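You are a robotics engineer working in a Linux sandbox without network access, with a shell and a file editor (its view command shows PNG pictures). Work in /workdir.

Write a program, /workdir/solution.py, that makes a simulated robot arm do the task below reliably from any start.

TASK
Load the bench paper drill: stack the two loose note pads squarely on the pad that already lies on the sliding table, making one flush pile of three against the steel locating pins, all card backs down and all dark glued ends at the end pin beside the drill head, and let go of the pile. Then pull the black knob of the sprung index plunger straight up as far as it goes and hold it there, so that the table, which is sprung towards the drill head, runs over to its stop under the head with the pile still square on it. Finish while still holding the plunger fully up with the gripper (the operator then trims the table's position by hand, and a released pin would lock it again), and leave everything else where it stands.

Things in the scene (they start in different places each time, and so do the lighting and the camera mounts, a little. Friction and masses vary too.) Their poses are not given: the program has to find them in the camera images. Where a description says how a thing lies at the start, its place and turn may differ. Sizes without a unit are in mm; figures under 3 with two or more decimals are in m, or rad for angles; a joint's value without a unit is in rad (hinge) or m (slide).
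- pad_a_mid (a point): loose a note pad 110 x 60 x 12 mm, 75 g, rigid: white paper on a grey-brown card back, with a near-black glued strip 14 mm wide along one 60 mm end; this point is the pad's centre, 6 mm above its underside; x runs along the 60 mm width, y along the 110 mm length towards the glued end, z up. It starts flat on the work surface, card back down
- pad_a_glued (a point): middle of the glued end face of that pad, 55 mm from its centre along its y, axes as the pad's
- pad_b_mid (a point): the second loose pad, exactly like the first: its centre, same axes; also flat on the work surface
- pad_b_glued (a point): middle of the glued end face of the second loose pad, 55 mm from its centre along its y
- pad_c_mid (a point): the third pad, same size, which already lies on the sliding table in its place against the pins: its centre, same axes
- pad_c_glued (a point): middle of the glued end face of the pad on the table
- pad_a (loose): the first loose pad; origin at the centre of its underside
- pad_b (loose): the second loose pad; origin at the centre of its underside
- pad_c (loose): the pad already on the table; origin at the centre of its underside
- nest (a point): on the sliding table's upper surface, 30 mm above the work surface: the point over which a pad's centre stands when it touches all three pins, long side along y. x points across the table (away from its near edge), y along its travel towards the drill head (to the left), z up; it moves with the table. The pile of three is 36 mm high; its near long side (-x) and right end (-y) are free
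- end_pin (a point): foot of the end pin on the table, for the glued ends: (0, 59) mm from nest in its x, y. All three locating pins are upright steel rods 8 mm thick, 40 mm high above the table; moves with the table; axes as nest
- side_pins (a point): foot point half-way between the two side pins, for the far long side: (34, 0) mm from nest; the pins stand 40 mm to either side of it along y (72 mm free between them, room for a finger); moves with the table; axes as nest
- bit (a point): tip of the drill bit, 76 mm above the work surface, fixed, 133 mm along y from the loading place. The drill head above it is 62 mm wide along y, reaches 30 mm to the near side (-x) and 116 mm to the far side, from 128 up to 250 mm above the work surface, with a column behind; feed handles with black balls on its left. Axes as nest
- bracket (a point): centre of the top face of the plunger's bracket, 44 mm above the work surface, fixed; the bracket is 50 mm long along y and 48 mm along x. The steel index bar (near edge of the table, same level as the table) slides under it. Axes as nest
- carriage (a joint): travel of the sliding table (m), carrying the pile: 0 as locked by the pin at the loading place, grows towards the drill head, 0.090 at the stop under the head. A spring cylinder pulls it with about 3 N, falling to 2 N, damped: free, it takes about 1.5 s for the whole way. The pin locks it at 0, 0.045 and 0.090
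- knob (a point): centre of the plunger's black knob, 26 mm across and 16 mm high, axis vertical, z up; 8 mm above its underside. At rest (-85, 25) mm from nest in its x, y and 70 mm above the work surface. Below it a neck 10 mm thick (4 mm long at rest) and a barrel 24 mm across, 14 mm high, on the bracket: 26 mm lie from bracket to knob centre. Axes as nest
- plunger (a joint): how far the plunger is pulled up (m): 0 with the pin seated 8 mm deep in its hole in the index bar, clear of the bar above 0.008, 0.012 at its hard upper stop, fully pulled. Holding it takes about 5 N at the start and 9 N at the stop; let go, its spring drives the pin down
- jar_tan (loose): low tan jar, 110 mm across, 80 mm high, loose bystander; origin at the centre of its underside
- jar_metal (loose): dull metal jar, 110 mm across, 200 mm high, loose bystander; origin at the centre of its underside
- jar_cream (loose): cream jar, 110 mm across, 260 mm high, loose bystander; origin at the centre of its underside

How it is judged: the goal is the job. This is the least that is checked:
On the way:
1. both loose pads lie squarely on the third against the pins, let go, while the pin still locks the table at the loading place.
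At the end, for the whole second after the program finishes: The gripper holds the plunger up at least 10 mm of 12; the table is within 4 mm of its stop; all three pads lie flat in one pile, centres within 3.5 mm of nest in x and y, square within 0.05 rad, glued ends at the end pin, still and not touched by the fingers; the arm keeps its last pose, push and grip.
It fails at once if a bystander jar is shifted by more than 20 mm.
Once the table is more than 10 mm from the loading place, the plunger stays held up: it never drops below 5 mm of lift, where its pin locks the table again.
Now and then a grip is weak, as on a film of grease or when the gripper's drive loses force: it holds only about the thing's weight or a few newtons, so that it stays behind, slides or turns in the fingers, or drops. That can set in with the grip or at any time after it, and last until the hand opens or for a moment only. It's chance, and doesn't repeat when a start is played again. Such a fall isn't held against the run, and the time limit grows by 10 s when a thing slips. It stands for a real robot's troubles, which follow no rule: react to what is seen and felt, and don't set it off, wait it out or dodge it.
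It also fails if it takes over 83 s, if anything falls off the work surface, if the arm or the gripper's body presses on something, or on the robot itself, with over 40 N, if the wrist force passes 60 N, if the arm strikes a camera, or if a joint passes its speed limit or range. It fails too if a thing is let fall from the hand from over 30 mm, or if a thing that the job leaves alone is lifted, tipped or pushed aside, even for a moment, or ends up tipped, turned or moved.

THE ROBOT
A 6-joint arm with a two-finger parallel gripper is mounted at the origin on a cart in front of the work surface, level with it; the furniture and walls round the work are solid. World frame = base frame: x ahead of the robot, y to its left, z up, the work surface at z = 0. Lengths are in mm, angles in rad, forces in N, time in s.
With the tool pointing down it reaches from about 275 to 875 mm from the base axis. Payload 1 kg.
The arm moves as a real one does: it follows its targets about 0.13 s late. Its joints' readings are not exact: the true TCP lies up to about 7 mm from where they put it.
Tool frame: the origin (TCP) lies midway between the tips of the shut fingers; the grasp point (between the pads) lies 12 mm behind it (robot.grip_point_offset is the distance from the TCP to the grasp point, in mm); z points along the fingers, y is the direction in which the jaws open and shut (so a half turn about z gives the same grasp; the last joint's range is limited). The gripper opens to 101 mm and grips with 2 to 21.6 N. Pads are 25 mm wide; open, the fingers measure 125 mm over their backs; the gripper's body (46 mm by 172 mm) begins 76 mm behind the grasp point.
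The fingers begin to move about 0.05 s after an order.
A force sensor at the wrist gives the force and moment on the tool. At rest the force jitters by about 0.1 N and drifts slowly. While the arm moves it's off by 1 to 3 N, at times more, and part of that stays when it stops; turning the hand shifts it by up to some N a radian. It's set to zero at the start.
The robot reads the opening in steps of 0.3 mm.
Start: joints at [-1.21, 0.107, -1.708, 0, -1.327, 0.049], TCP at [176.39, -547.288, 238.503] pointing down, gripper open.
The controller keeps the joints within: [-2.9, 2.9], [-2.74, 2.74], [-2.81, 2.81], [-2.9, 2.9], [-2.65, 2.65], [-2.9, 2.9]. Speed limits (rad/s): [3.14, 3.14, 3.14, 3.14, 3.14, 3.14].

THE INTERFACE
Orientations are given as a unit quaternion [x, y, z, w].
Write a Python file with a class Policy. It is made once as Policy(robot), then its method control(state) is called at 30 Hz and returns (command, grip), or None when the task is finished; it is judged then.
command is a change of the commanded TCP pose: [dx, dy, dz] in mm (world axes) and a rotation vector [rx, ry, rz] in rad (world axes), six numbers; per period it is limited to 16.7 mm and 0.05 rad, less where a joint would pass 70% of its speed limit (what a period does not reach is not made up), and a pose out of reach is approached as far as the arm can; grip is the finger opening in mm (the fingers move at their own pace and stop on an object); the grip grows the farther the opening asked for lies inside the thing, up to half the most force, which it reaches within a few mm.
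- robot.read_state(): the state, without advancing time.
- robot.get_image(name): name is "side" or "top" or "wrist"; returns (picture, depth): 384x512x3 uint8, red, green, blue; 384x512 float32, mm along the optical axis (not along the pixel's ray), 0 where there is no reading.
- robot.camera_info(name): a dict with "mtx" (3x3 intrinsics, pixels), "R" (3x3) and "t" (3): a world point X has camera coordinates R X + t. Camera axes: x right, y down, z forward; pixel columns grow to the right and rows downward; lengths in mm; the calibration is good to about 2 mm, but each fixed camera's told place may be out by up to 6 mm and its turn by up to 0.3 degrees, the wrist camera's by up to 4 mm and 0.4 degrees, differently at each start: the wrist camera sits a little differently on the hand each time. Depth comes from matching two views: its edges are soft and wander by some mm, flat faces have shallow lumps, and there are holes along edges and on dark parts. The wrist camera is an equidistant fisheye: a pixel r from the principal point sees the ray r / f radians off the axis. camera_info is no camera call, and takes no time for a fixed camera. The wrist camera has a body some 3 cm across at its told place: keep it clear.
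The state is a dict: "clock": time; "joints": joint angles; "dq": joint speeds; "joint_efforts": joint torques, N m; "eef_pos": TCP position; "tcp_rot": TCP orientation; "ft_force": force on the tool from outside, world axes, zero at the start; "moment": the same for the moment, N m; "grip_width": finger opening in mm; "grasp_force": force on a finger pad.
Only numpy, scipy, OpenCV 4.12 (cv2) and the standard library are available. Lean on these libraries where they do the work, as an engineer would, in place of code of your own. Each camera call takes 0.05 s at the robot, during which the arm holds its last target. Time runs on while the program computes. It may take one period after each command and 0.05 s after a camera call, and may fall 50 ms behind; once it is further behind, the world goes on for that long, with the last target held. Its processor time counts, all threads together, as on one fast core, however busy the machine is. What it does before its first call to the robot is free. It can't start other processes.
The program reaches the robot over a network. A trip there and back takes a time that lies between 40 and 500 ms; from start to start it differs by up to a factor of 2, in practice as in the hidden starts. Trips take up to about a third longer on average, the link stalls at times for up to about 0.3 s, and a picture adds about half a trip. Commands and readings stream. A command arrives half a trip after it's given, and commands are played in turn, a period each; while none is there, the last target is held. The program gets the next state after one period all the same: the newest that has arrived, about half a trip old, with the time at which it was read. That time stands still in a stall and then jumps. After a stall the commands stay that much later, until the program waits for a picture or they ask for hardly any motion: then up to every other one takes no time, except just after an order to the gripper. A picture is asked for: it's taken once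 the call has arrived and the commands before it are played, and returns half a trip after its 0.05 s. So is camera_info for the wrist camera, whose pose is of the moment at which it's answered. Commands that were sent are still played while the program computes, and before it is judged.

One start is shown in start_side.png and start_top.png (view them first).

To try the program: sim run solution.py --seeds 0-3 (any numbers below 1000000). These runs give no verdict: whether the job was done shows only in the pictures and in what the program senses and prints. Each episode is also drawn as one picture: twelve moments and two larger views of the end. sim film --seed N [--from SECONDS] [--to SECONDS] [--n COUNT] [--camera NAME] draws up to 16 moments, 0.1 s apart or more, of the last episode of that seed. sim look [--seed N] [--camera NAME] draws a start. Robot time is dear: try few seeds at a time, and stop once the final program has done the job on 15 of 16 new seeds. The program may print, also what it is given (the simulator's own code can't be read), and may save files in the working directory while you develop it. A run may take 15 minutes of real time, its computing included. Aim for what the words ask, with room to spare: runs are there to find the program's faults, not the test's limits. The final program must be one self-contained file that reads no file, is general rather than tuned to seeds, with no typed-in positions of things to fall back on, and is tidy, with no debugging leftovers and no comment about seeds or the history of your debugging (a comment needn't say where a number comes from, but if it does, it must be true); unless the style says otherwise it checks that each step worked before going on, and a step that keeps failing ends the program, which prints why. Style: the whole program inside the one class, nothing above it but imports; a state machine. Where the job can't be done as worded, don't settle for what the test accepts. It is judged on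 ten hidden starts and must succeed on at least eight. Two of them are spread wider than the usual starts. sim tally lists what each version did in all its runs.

```bash
cd /workdir; ls -la; sim --help; nproc; python3 -c "import numpy,scipy,cv2;print(numpy.__version__,scipy.__version__,cv2.__version__)"
```

View /workdir/start_side.png

View /workdir/start_top.png

```text
total 572
drwxr-xr-x  3 agent agent   4096 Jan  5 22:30 .
drwxr-xr-x 23 root  root    4096 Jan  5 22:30 ..
drwxr-xr-x  2 agent agent   4096 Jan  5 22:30 pics
-rw-r--r--  1 agent agent 236320 Jan  1  1970 start_side.png
-rw-r--r--  1 agent agent 333796 Jan  1  1970 start_top.png
usage: sim [-h] {run,look,film,tally} ...

positional arguments:
  {run,look,film,tally}

options:
  -h, --help            show this help message and exit
4
2.3.5 1.16.1 4.12.0
```

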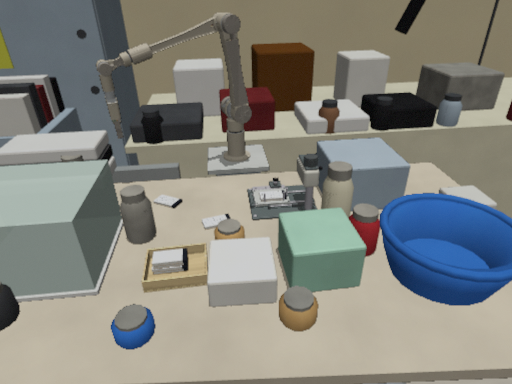

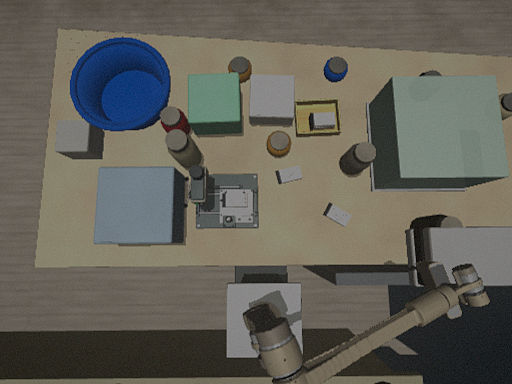

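```bash
cd /workdir; for c in run look film tally; do sim $c --help; done; for s in 1 2 3 4 5 6; do sim look --seed $s --camera top; done; sim look --seed 1 --camera wrist; ls pics
```

```text
usage: sim run [-h] [--seeds SEEDS] [--film] program

positional arguments:
  program

options:
  -h, --help     show this help message and exit
  --seeds SEEDS
  --film
usage: sim look [-h] [--seed SEED] [--camera CAMERA]

options:
  -h, --help       show this help message and exit
  --seed SEED
  --camera CAMERA
usage: sim film [-h] [--seed SEED] [--from START] [--to STOP] [--n N]
                [--camera CAMERA]

options:
  -h, --help       show this help message and exit
  --seed SEED
  --from START
  --to STOP
  --n N
  --camera CAMERA
usage: sim tally [-h] [program]

positional arguments:
  program

options:
  -h, --help  show this help message and exit
picture: /workdir/pics/look_1.png
picture: /workdir/pics/look_2.png
picture: /workdir/pics/look_3.png
picture: /workdir/pics/look_4.png
picture: /workdir/pics/look_5.png
picture: /workdir/pics/look_6.png
picture: /workdir/pics/look_7.png
look_1.png
look_2.png
look_3.png
look_4.png
look_5.png
look_6.png
look_7.png
```

```bash
cd /workdir; python3 -c "
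import cv2,numpy as np
a=[cv2.imread(f'pics/look_{i}.png') for i in range(1,8)]
print([x.shape for x in a])
cv2.imwrite('m.png',np.vstack([np.hstack(a[:3]),np.hstack(a[3:6])]))"
```

View /workdir/m.png

View /workdir/pics/look_7.png

```text
[(384, 512, 3), (384, 512, 3), (384, 512, 3), (384, 512, 3), (384, 512, 3), (384, 512, 3), (384, 512, 3)]
```

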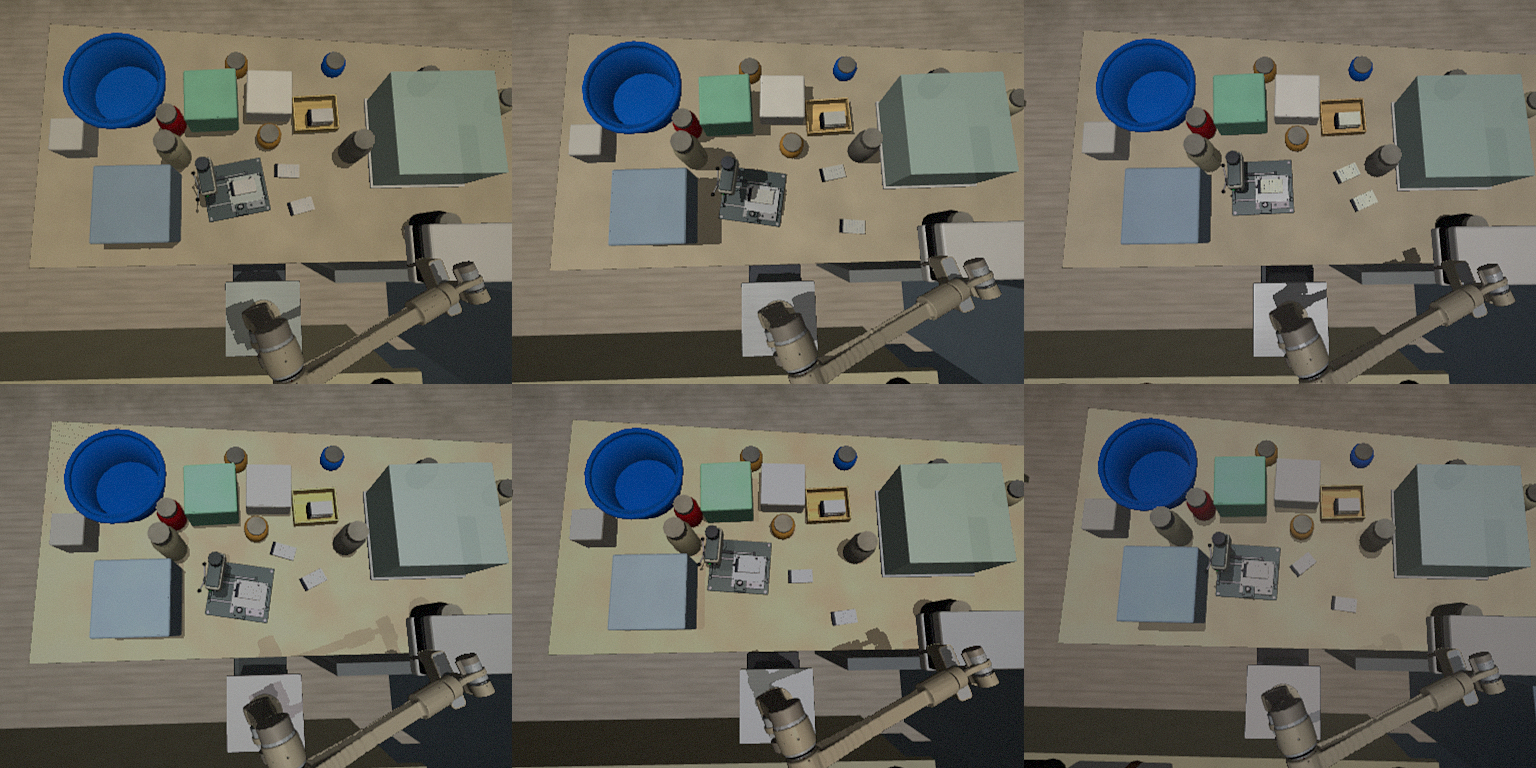

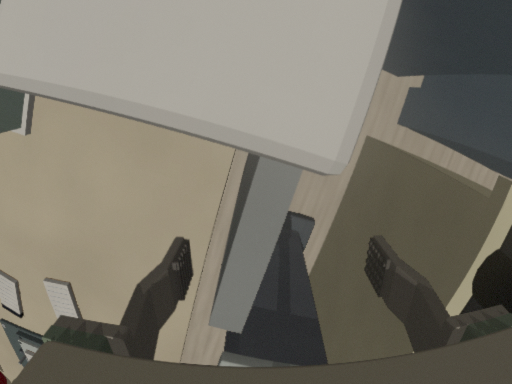

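```bash
cd /workdir; mkdir -p d; cat > p0.py <<'E'
import numpy as np, pickle, time
from scipy.spatial.transform import Rotation as Ro
class Policy:
    def __init__(s,r):
        s.r=r
    def control(s,st):
        r=s.r; o={'st':st}
        print(st, r.grip_point_offset)
        for n in ['top','side','wrist']:
            o[n]=(r.get_image(n),r.camera_info(n)); print(n,r.read_state()['clock'],o[n][1])
        o['top2']=[r.get_image('top') for i in range(2)]
        c=o['wrist'][1];R=Ro.from_quat(st['tcp_rot']).as_matrix()
        print(R,'\n',R.T@np.array(c['R']).T,R.T@(-np.array(c['R']).T@c['t']-st['eef_pos']))
        k=int(abs(o['top'][1]['t'][0])*1000)
        print('key',k)
        pickle.dump(o,open(f'/workdir/d/s_{k}.pk','wb'))
        return None
E
time sim run p0.py --seeds 0-3; ls d
```

```text
seed 0: ran (2.58 s)
  peaks (forces smoothed over 0.04 s; joint_speed as a share of its limit): {'wrist_N': 0.36, 'joint_speed': 0.0}
  printed:
    {'clock': 0.0, 'joints': array([-1.21010374,  0.11629155, -1.70745772,  0.0025381 , -1.32703506,
            0.04895561]), 'dq': array([ 0.00091769,  0.00123757, -0.00481227,  0.0008051 , -0.00555718,
            0.00028549]), 'joint_efforts': array([ 2.53550908e-02, -1.64947195e+01,  1.42869391e+01, -6.11808766e-01,
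           -5.80034798e-02,  1.20250837e-02]), 'eef_pos': array([ 176.96081941, -546.86126965,  233.02825614]), 'tcp_rot': array([ 0.80811166, -0.58901012, -0.00316806, -0.00354938]), 'ft_force': array([0., 0., 0.]), 'moment': array([-3.11766288e-05, -4.38665128e-04,  2.65353098e-04]), 'grasp_force': 0.0, 'grip_width': 100.737} 11.5
    top 0.175 {'mtx': array([[311.82836485,   0.        , 255.24050379],
           [  0.        , 311.82836485, 190.98021637],
           [  0.        ,   0.        ,   1.        ]]), 'R': array([[ 0.00260732, -0.99999415,  0.00221186],
           [-0.98604817, -0.00293909, -0.16643427],
           [ 0.1664398 , -0.00174706, -0.98605007]]), 't': array([  44.6984189 ,  564.09110837, 1305.52999322])}
    side 0.4 {'mtx': array([[356.55026843,   0.        , 255.14614007],
           [  0.        , 356.55026843, 194.1348436 ],
           [  0.        ,   0.        ,   1.        ]]), 'R': array([[ 0.08169487,  0.99656884, -0.01328549],
           [ 0.50807421, -0.05311048, -0.85967429],
           [-0.8574302 ,  0.06348096, -0.51066977]]), 't': array([ -59.31619524, -202.59965231, 1949.98802808])}
    wrist 0.7583 {'mtx': array([[301.77101011,   0.        , 261.30427069],
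           [  0.        , 301.77101011, 192.4361918 ],
           [  0.        ,   0.        ,   1.        ]]), 'R': array([[-0.95166181, -0.30713766, -0.00249981],
           [-0.29140194,  0.90027267,  0.32340999],
           [-0.09708088,  0.30850539, -0.94625564]]), 't': array([ 13.88209422, 502.03225046, 571.91196457])}
    [[ 3.06114093e-01 -9.51994370e-01 -9.39052378e-04]
     [-9.51949391e-01 -3.06108970e-01  9.46863165e-03]
     [-9.30153638e-03 -2.00455125e-03 -9.99954731e-01]] 
     [[ 1.08566538e-03 -9.49224473e-01 -3.14597712e-01]
     [ 9.99999293e-01  1.18317809e-03 -1.18999524e-04]
     [ 4.85182379e-04 -3.14597360e-01  9.49225087e-01]] [  83.86149003  -12.87433984 -146.5799884 ]
    key 44698
seed 1: ran (2.68 s)
  peaks (forces smoothed over 0.04 s; joint_speed as a share of its limit): {'wrist_N': 0.36, 'joint_speed': 0.0}
  printed:
    {'clock': 0.0, 'joints': array([-1.21008018,  0.11631315, -1.70749057,  0.00251465, -1.3270284 ,
            0.04901793]), 'dq': array([ 0.00032604,  0.00165464, -0.00468608,  0.00112558, -0.00391081,
            0.00103202]), 'joint_efforts': array([  0.03208189, -16.53539641,  14.30229199,  -0.60720206,
            -0.02372523,   0.02850389]), 'eef_pos': array([ 176.9627208 , -546.84747795,  232.99945097]), 'tcp_rot': array([ 0.80810184, -0.58902342, -0.00319443, -0.00355284]), 'ft_force': array([0., 0., 0.]), 'moment': array([0.00508438, 0.00338939, 0.00191585]), 'grasp_force': 0.0, 'grip_width': 100.737} 11.5
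    top 0.1833 {'mtx': array([[311.82836485,   0.        , 255.24050379],
           [  0.        , 311.82836485, 190.98021637],
           [  0.        ,   0.        ,   1.        ]]), 'R': array([[-0.01912788, -0.99980961,  0.00385703],
           [-0.98963112,  0.01838361, -0.14245103],
           [ 0.14235301, -0.00654182, -0.98979434]]), 't': array([  39.10590543,  530.48102176, 1314.61924177])}
    side 0.4333 {'mtx': array([[356.55026843,   0.        , 255.14614007],
           [  0.        , 356.55026843, 194.1348436 ],
           [  0.        ,   0.        ,   1.        ]]), 'R': array([[ 0.07118539,  0.9974158 , -0.00971439],
           [ 0.52444671, -0.04571039, -0.85021539],
           [-0.84846231,  0.05542824, -0.52634535]]), 't': array([ -49.48418038, -228.21046752, 1973.14085312])}
    wrist 0.8167 {'mtx': array([[301.77101011,   0.        , 261.30427069],
           [  0.        , 301.77101011, 192.4361918 ],
           [  0.        ,   0.        ,   1.        ]]), 'R': array([[-0.95167749, -0.30708932, -0.00247136],
           [-0.29132373,  0.90021495,  0.32364106],
           [-0.09716196,  0.30872188, -0.9461767 ]]), 't': array([ 13.8700422 , 501.91036447, 571.89339042])}
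    [[ 3.06082412e-01 -9.52004518e-01 -9.77444395e-04]
     [-9.51959120e-01 -3.06077576e-01  9.50530344e-03]
     [-9.34826563e-03 -1.97891910e-03 -9.99954346e-01]] 
     [[ 1.06784509e-03 -9.49162380e-01 -3.14785064e-01]
     [ 9.99999313e-01  1.16543582e-03 -1.21808441e-04]
     [ 4.82477777e-04 -3.14784718e-01  9.49162973e-01]] [  83.83964264  -12.83266912 -146.47327402]
    key 39105
seed 2: ran (2.43 s)
  peaks (forces smoothed over 0.04 s; joint_speed as a share of its limit): {'wrist_N': 0.36, 'joint_speed': 0.0}
  printed:
    {'clock': 0.0, 'joints': array([-1.21004847,  0.11631395, -1.70747542,  0.0025359 , -1.32705403,
            0.04903683]), 'dq': array([ 0.00021935,  0.00112047, -0.00341141,  0.00146988, -0.00432537,
           -0.00034361]), 'joint_efforts': array([  0.02546653, -16.56273987,  14.28572686,  -0.61242716,
            -0.05518878,  -0.02272767]), 'eef_pos': array([ 176.98542926, -546.83841933,  233.00621287]), 'tcp_rot': array([ 0.80810406, -0.58902031, -0.00319359, -0.00356447]), 'ft_force': array([0., 0., 0.]), 'moment': array([-7.80509750e-05,  7.38649081e-04,  5.57010436e-04]), 'grasp_force': 0.0, 'grip_width': 100.737} 11.5
    top 0.1583 {'mtx': array([[311.82836485,   0.        , 255.24050379],
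           [  0.        , 311.82836485, 190.98021637],
           [  0.        ,   0.        ,   1.        ]]), 'R': array([[-0.02909399, -0.99954803, -0.0075675 ],
           [-0.98633251,  0.029936  , -0.16202475],
           [ 0.16217806,  0.00275013, -0.98675768]]), 't': array([  50.4955207 ,  547.23362915, 1334.1075544 ])}
    side 0.3583 {'mtx': array([[356.55026843,   0.        , 255.14614007],
           [  0.        , 356.55026843, 194.1348436 ],
           [  0.        ,   0.        ,   1.        ]]), 'R': array([[ 0.1008477 ,  0.99481764, -0.01294641],
           [ 0.51613595, -0.06343811, -0.85415413],
           [-0.85054889,  0.07945737, -0.51985874]]), 't': array([ -95.80189884, -218.33591598, 1975.27630106])}
    wrist 0.6667 {'mtx': array([[301.77101011,   0.        , 261.30427069],
           [  0.        , 301.77101011, 192.4361918 ],
           [  0.        ,   0.        ,   1.        ]]), 'R': array([[-0.95167285, -0.30710408, -0.00242404],
           [-0.2913829 ,  0.90040513,  0.32305822],
           [-0.09702988,  0.30815206, -0.94637599]]), 't': array([ 13.83298566, 502.21221921, 571.95402034])}
    [[ 3.06089744e-01 -9.52002176e-01 -9.62412140e-04]
     [-9.51956642e-01 -3.06084731e-01  9.52310526e-03]
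     [-9.36059659e-03 -1.99875022e-03 -9.99954191e-01]] 
     [[ 1.07515841e-03 -9.49359974e-01 -3.14188611e-01]
     [ 9.99999336e-01  1.15117751e-03 -5.64124673e-05]
     [ 4.15242602e-04 -3.14188342e-01  9.49360581e-01]] [  83.90793341  -12.80150217 -146.83364885]
    key 50495
seed 3: ran (2.97 s)
  peaks (forces smoothed over 0.04 s; joint_speed as a share of its limit): {'wrist_N': 0.36, 'joint_speed': 0.0}
  printed:
    {'clock': 0.0, 'joints': array([-1.21007132,  0.11630971, -1.70749895,  0.00253323, -1.32699669,
            0.04900552]), 'dq': array([ 7.84460144e-05,  1.93130173e-03, -3.86184653e-03,  1.64019013e-03,
           -5.01280865e-03, -1.42694198e-04]), 'joint_efforts': array([-4.96161524e-04, -1.66086796e+01,  1.42787385e+01, -5.77625796e-01,
           -4.05507809e-02, -4.83137212e-03]), 'eef_pos': array([ 176.97471491, -546.84943923,  232.99619927]), 'tcp_rot': array([ 0.80810679, -0.58901672, -0.0031783 , -0.00355303]), 'ft_force': array([0., 0., 0.]), 'moment': array([-0.00400265,  0.00062692,  0.00305132]), 'grasp_force': 0.0, 'grip_width': 100.737} 11.5
    top 0.2167 {'mtx': array([[311.82836485,   0.        , 255.24050379],
           [  0.        , 311.82836485, 190.98021637],
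           [  0.        ,   0.        ,   1.        ]]), 'R': array([[-0.01237642, -0.99991306, -0.00455023],
           [-0.98868974,  0.01291745, -0.149418  ],
           [ 0.14946379,  0.00264951, -0.98876365]]), 't': array([  40.57454277,  545.1223227 , 1333.75613103])}
    side 0.5167 {'mtx': array([[356.55026843,   0.        , 255.14614007],
           [  0.        , 356.55026843, 194.1348436 ],
           [  0.        ,   0.        ,   1.        ]]), 'R': array([[ 0.0866665 ,  0.99606809,  0.0183651 ],
           [ 0.53140078, -0.03062779, -0.84656668],
           [-0.84267558,  0.0831282 , -0.53196576]]), 't': array([ -91.91630813, -240.36387641, 1950.54719716])}
    wrist 0.9833 {'mtx': array([[301.77101011,   0.        , 261.30427069],
           [  0.        , 301.77101011, 192.4361918 ],
           [  0.        ,   0.        ,   1.        ]]), 'R': array([[-0.95167178, -0.30710706, -0.00246639],
           [-0.29136477,  0.90029199,  0.32338971],
           [-0.09709479,  0.30847948, -0.94626266]]), 't': array([ 13.86167683, 502.04969307, 571.90827175])}
    [[ 3.06098410e-01 -9.51999400e-01 -9.51230056e-04]
     [-9.51954230e-01 -3.06093365e-01  9.48660080e-03]
     [-9.32240348e-03 -1.99830595e-03 -9.99954549e-01]] 
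     [[ 1.06963988e-03 -9.49237831e-01 -3.14557462e-01]
     [ 9.99999323e-01  1.15945374e-03 -9.84182618e-05]
     [ 4.58137162e-04 -3.14557144e-01  9.49238428e-01]] [  83.8725177   -12.82904964 -146.61864682]
    key 40574
4 run
s_39105.pk
s_40574.pk
s_44698.pk
s_50495.pk

real	0m7.339s
user	0m0.040s
sys	0m0.008s
```

```bash
cd /workdir; cat > v0.py <<'E'
import pickle,glob,numpy as np,cv2
rows=[]
for f in sorted(glob.glob('d/s_*'))[:3]:
    o=pickle.load(open(f,'rb'))
    (im,d),c=o['top'];K,R,t=c['mtx'],c['R'],c['t']
    v,u=np.mgrid[:384,:512]
    P=(np.stack([(u-K[0,2])/K[0,0]*d,(v-K[1,2])/K[1,1]*d,d],-1)-t)@R
    z=P[...,2];z[d==0]=-100
    zc=cv2.applyColorMap(np.clip((z+20)*2.5,0,255).astype('uint8'),cv2.COLORMAP_TURBO)
    s=np.s_[110:260,160:400]
    rows.append(cv2.resize(np.hstack([im[s][...,::-1],zc[s]]),None,fx=3.3,fy=3.3,interpolation=cv2.INTER_CUBIC))
    print(z[235:255,200:330].mean(),z[235:255,200:330].std())
cv2.imwrite('m.png',np.vstack(rows))
E
python3 v0.py
```

View /workdir/m.png

```text
-5.755598446254241 5.944688398503485
2.056216422390672 7.084483755597929
4.581570034778877 7.049135236436742
```

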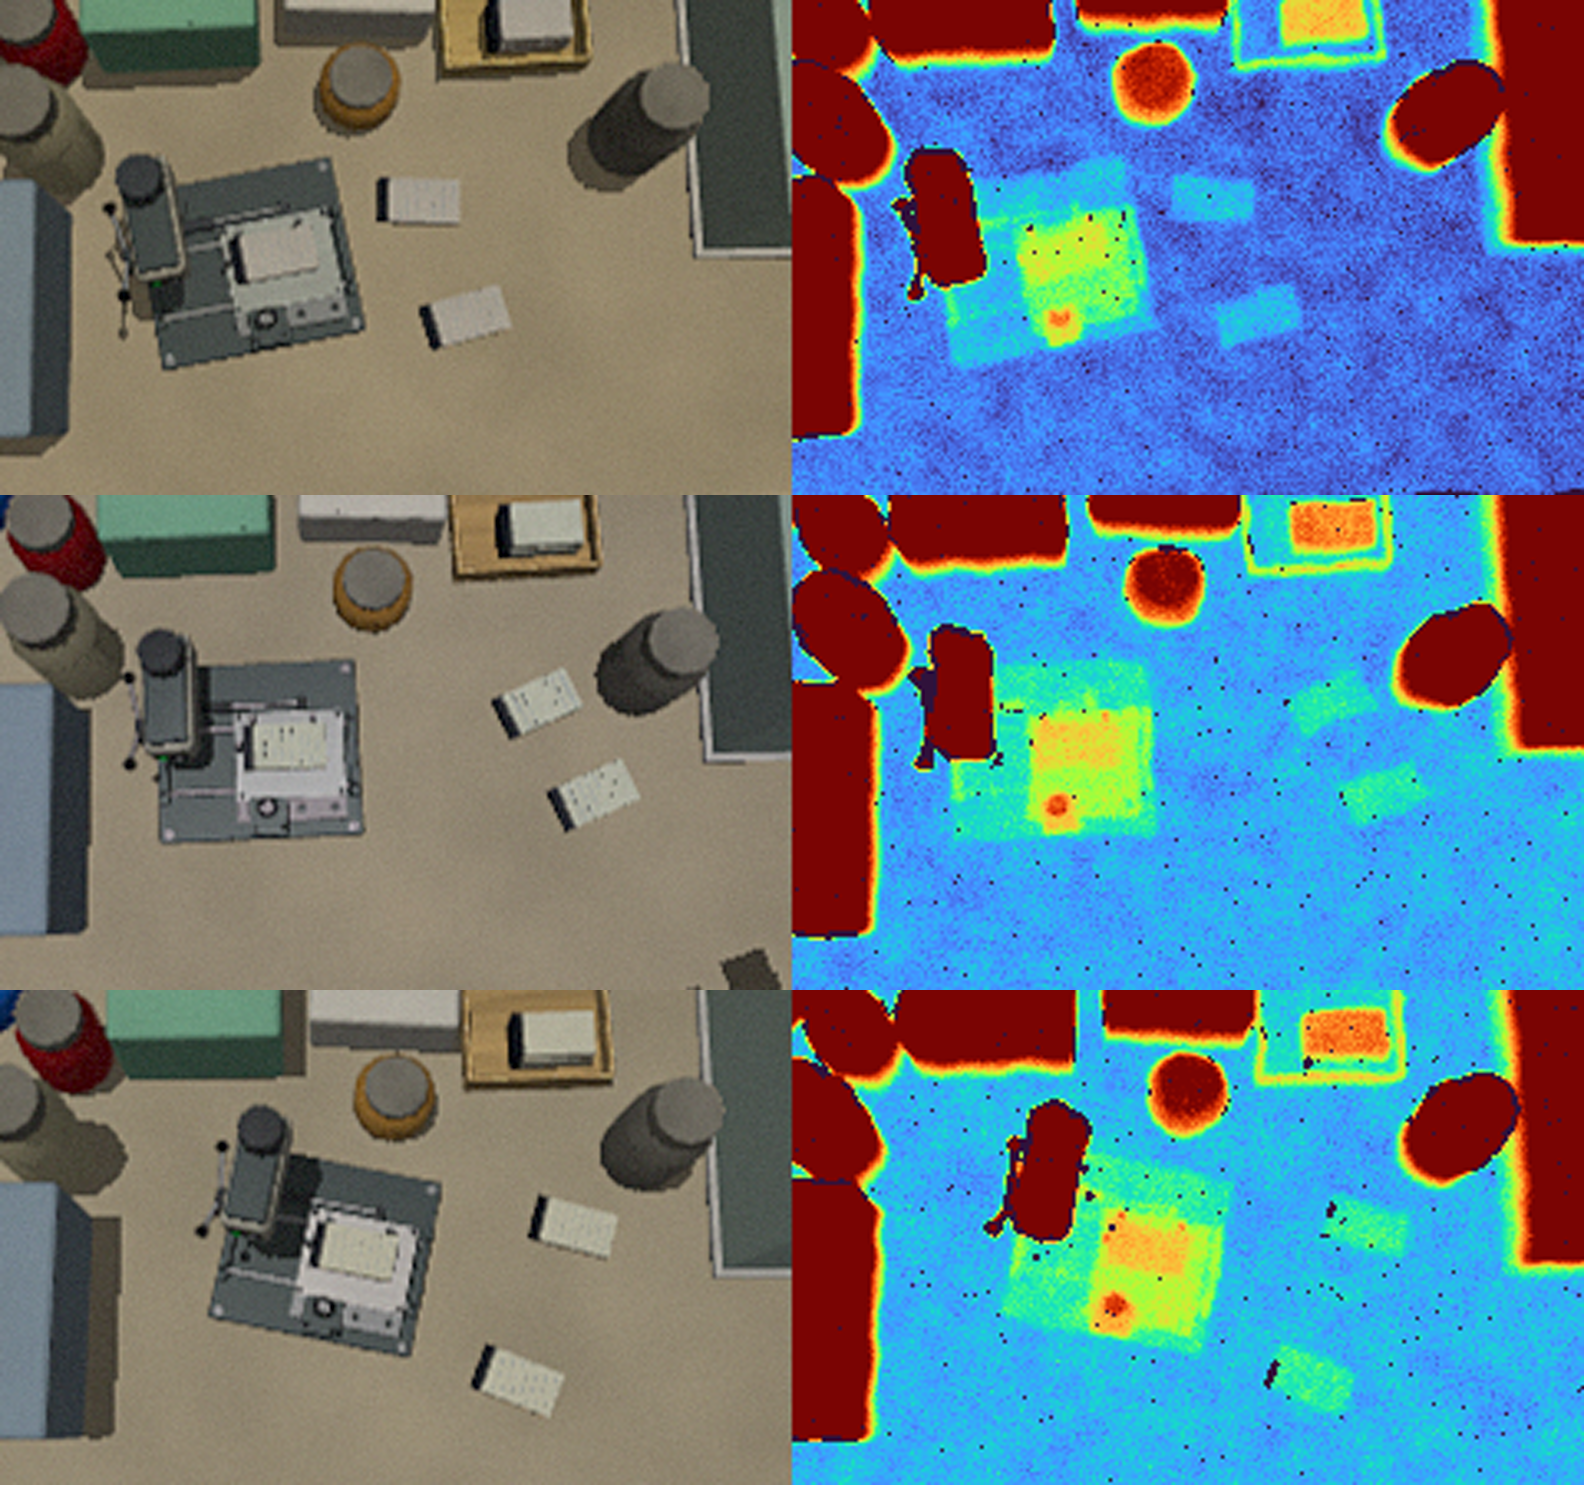

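```bash
cd /workdir; rm pics/*; for s in $(seq 10 39); do sim look --seed $s --camera top; done > l.txt; python3 -c "
import cv2,numpy as np
a=[cv2.resize(cv2.imread(l.split()[1])[115:265,160:400],None,fx=1.4,fy=1.4,interpolation=cv2.INTER_CUBIC) for l in open('l.txt')]
for i,x in enumerate(a): cv2.putText(x,str(i+10),(5,200),0,.7,(0,0,255),2)
cv2.imwrite('m.png',np.vstack([np.hstack(a[i:i+5]) for i in range(0,30,5)]))"
```

View /workdir/m.png

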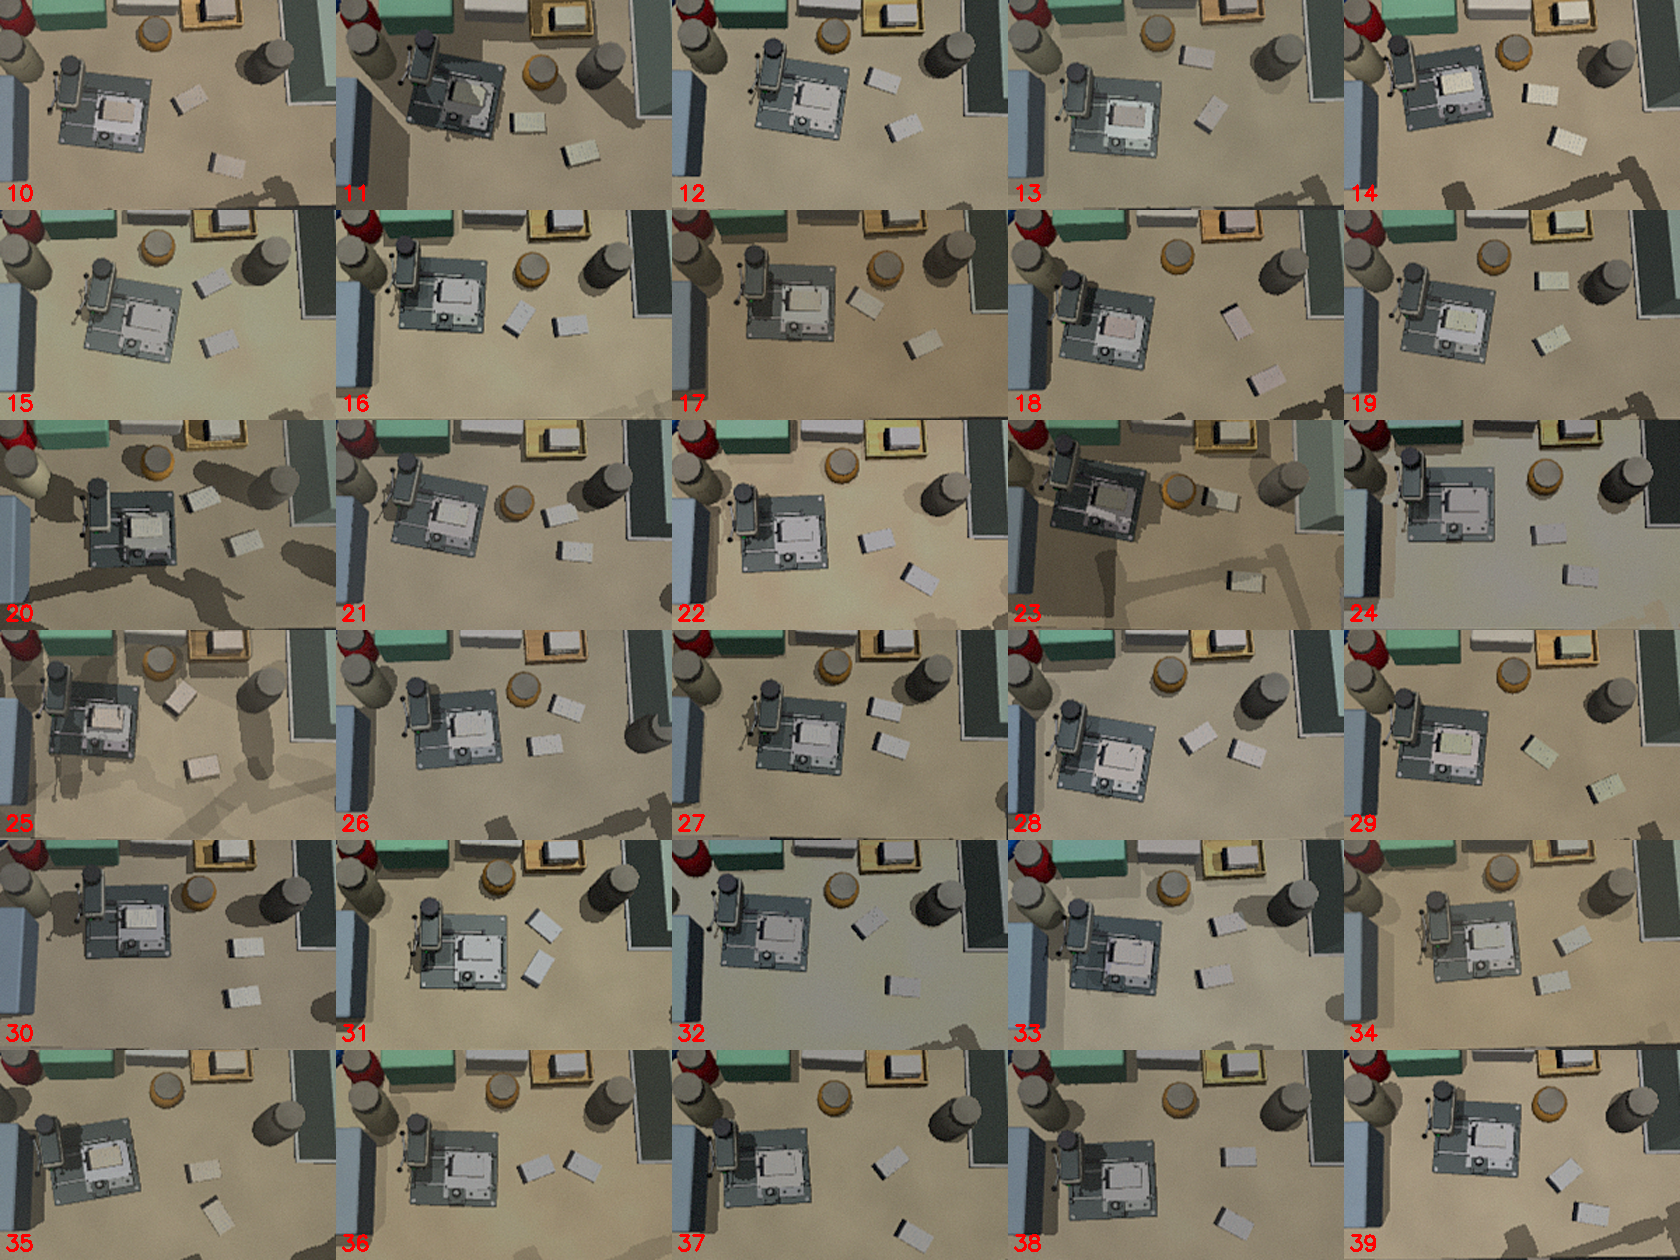

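```bash
cd /workdir; cat > p0.py <<'E'
import numpy as np, pickle
class Policy:
    def __init__(s,r):
        s.r=r
    def control(s,st):
        r=s.r; o={'st':st}
        o['top']=(r.get_image('top'),r.camera_info('top'))
        o['top2']=[r.get_image('top') for i in range(2)]
        k=int(abs(o['top'][1]['t'][0])*1000)
        print('key',k, r.read_state()['clock'])
        pickle.dump(o,open(f'/workdir/d/s_{k}.pk','wb'))
E
sim run p0.py --seeds 11,16,18,23,25,27 | grep -E "seed|key"
cat > v1.py <<'E'
import pickle,glob,numpy as np,cv2,time
def proj(c,P):
    q=P@c['R'].T+c['t'];K=c['mtx']
    return (q[...,:2]/q[...,2:]*K[0,0]+K[:2,2]).astype('f4')
def sample(c,img,P):
    return cv2.remap(img,proj(c,P),None,cv2.INTER_LINEAR,borderMode=cv2.BORDER_REPLICATE)
rows=[];acc=[]
for f in sorted(glob.glob('d/s_*')):
    o=pickle.load(open(f,'rb'));t0=time.time()
    (im,d),c=o['top'];K,R,t=c['mtx'],c['R'],c['t']
    ds=np.array([d]+[x[1] for x in o['top2']]); print('tempnoise',np.median(abs(ds[0]-ds[1])[200:250,260:330]))
    d=ds.sum(0)/np.maximum((ds>0).sum(0),1)
    v,u=np.mgrid[:384,:512]
    P=(np.stack([(u-K[0,2])/K[0,0]*d,(v-K[1,2])/K[1,1]*d,d],-1)-t)@R
    m=(d>0)&(P[...,0]>300)&(P[...,0]<850)&(abs(P[...,1])<500)&(abs(P[...,2])<25)
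    Q=P[m];A=np.c_[Q[:,:2],np.ones(len(Q))];k=abs(Q[:,2]-np.median(Q[:,2]))<8
    for i in range(4):
        co=np.linalg.lstsq(A[k],Q[k,2],rcond=None)[0];k=abs(A@co-Q[:,2])<5
    h=(P[...,2]-P[...,:2]@co[:2]-co[2]).astype('f4')
    g=np.log(im.astype('f4').mean(2)+5)
    best={'pad':[],'drill':[]}
    st=3.;ax=np.arange(-520,521,st)
    for a in np.arange(-np.pi,np.pi,np.pi/36):
        X,Y=np.meshgrid(ax,ax);ca,sa=np.cos(a),np.sin(a)
        W=np.stack([550+ca*X-sa*Y,-50+sa*X+ca*Y,0*X],-1)
        def lv(z,s): return np.exp(-.5*((sample(c,h,W+[0,0,z])-z)/s)**2)
        def box(M,x0,x1,y0,y1):
            B=cv2.blur(M,(int((x1-x0)/st)|1,int((y1-y0)/st)|1))
            return cv2.warpAffine(B,np.float32([[1,0,-(x0+x1)/2/st],[0,1,-(y0+y1)/2/st]]),B.shape[::-1])
        def strip(z):
            G=sample(c,g,W+[0,0,z]); return np.clip(box(G,-26,26,15,37)-box(G,-26,26,44,52),-1,1.)
        L0=lv(0,4)
        s=box(lv(12,4),-27,27,-52,52)+(box(L0,36,46,-50,50)+box(L0,-46,-36,-50,50)+box(L0,-30,30,-71,-61)+box(L0,-30,30,61,71))/4+.6*strip(12)
        for i in range(4):
            j=np.unravel_index(s.argmax(),s.shape);best['pad'].append((s[j],*W[j][:2],a));cv2.circle(s,(int(j[1]),int(j[0])),18,0,-1)
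        s=box(lv(42,5),-27,27,-52,52)+box(lv(30,5),-58,-36,-50,50)+box(lv(245,20),-25,80,108,158)+.5*box(lv(70,12),-93,-77,17,33)+.6*strip(42)
        j=np.unravel_index(s.argmax(),s.shape);best['drill'].append((s[j],*W[j][:2],a))
    pads=[]
    for b in sorted(best['pad'],reverse=True):
        if all(np.hypot(b[1]-p[1],b[2]-p[2])>55 for p in pads): pads.append(b)
    dr=max(best['drill']);print(f,time.time()-t0,co);np.set_printoptions(suppress=True,precision=2);print(np.array(pads[:3]+[dr]))
    I=cv2.resize(im[...,::-1],None,fx=2,fy=2)
    for b,z in [(pads[0],12),(pads[1],12),(dr,42)]:
        ca,sa=np.cos(b[3]),np.sin(b[3])
        q=np.array([[b[1]+ca*x-sa*y,b[2]+sa*x+ca*y,z] for x,y in[(-30,-55),(30,-55),(30,55),(0,65),(-30,55)]])
        cv2.polylines(I,[(proj(c,q)*2+1).astype('i4')],True,(0,0,255))
    rows.append(I[230:530,340:780])
    X,Y=np.meshgrid(np.arange(200,-200,-2.),np.arange(260,-140,-2.),indexing='ij')
cv2.imwrite('m.png',np.vstack([np.hstack((rows+rows)[i:i+4]) for i in (0,4,8)]))
E
python3 v1.py
```

View /workdir/m.png

```text
seed 11: ran (2.12 s)
    key 30532 0.7417
seed 16: ran (2.04 s)
    key 36052 0.675
seed 18: ran (2.11 s)
    key 52882 0.7333
seed 23: ran (1.92 s)
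    key 2890 0.575
seed 25: ran (2.19 s)
    key 6322 0.8083
seed 27: ran (2.09 s)
    key 1257 0.725
tempnoise 2.97583
d/s_1257.pk 5.276723861694336 [ 2.17195091e-04 -4.54215625e-03  3.64920637e+00]
[[   2.4   530.46 -267.43   -0.35]
 [   2.38  648.84 -245.23   -0.26]
 [   1.59  483.11  123.85   -1.05]
 [   3.26  552.32  -12.06   -0.09]]
tempnoise 3.0862427
d/s_2890.pk 4.392672300338745 [ 0.    0.   -1.97]
[[   2.43  651.58 -245.61   -0.17]
 [   2.29  386.34 -325.79   -0.09]
 [   1.49  385.97 -228.98   -3.05]
 [   3.2   635.71  113.6    -0.17]]
tempnoise 2.8494873
d/s_30532.pk 3.9265542030334473 [-0.   -0.   -1.46]
[[   2.42  525.   -150.     -0.  ]
 [   2.39  429.99 -313.02    0.26]
 [   1.48  417.49 -208.49   -2.62]
 [   3.26  607.83   42.17   -0.26]]
tempnoise 2.9865112
d/s_36052.pk 3.5038797855377197 [ 0.   -0.    2.25]
[[   2.34  521.67 -288.38    0.09]
 [   2.27  544.34 -127.83    0.96]
 [   1.52  854.   -198.      1.57]
 [   3.16  620.72   81.34   -0.09]]
tempnoise 2.7937622
d/s_39105.pk 4.54360556602478 [-0.    0.   -5.02]
[[   2.41  469.04 -169.01    0.26]
 [   2.38  627.63 -115.01   -0.09]
 [   1.54  450.51  200.18   -0.96]
 [   3.22  553.38   80.57    0.17]]
tempnoise 2.9852295
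d/s_40574.pk 4.65959906578064 [-0.   -0.    2.55]
[[   2.36  505.15 -341.95    0.35]
 [   2.32  632.1  -271.01    0.44]
 [   1.78  501.    215.     -1.57]
 [   3.2   573.     75.     -0.  ]]
tempnoise 2.9262695
d/s_44698.pk 3.990211009979248 [-0.   -0.    4.97]
[[   2.45  409.71 -220.71   -0.44]
 [   2.42  617.27 -305.1    -0.26]
 [   1.6   533.83  113.76   -1.83]
 [   3.3   579.36   -6.1    -0.26]]
tempnoise 2.8412476
d/s_50495.pk 4.487454414367676 [0.   0.   4.55]
[[   2.4   385.56 -334.75   -0.09]
 [   2.38  636.05 -267.36    0.17]
 [   1.67  615.39   -1.62   -0.17]
 [   3.21  529.59   63.14   -0.26]]
tempnoise 2.9605713
d/s_52882.pk 5.067956447601318 [-0.    0.   -2.52]
[[   2.39  355.21 -342.25    0.35]
 [   2.37  543.6  -256.92   -1.05]
 [   1.64  627.51  159.04   -0.09]
 [   3.26  520.38  121.51   -0.26]]
tempnoise 3.1065674
d/s_6322.pk 4.274392127990723 [-0.   -0.   -5.35]
[[   2.39  455.75 -200.52    0.26]
 [   2.32  678.53 -131.74    0.87]
 [   1.47  513.52  232.63   -0.17]
 [   3.24  598.9   107.34   -0.09]]
```

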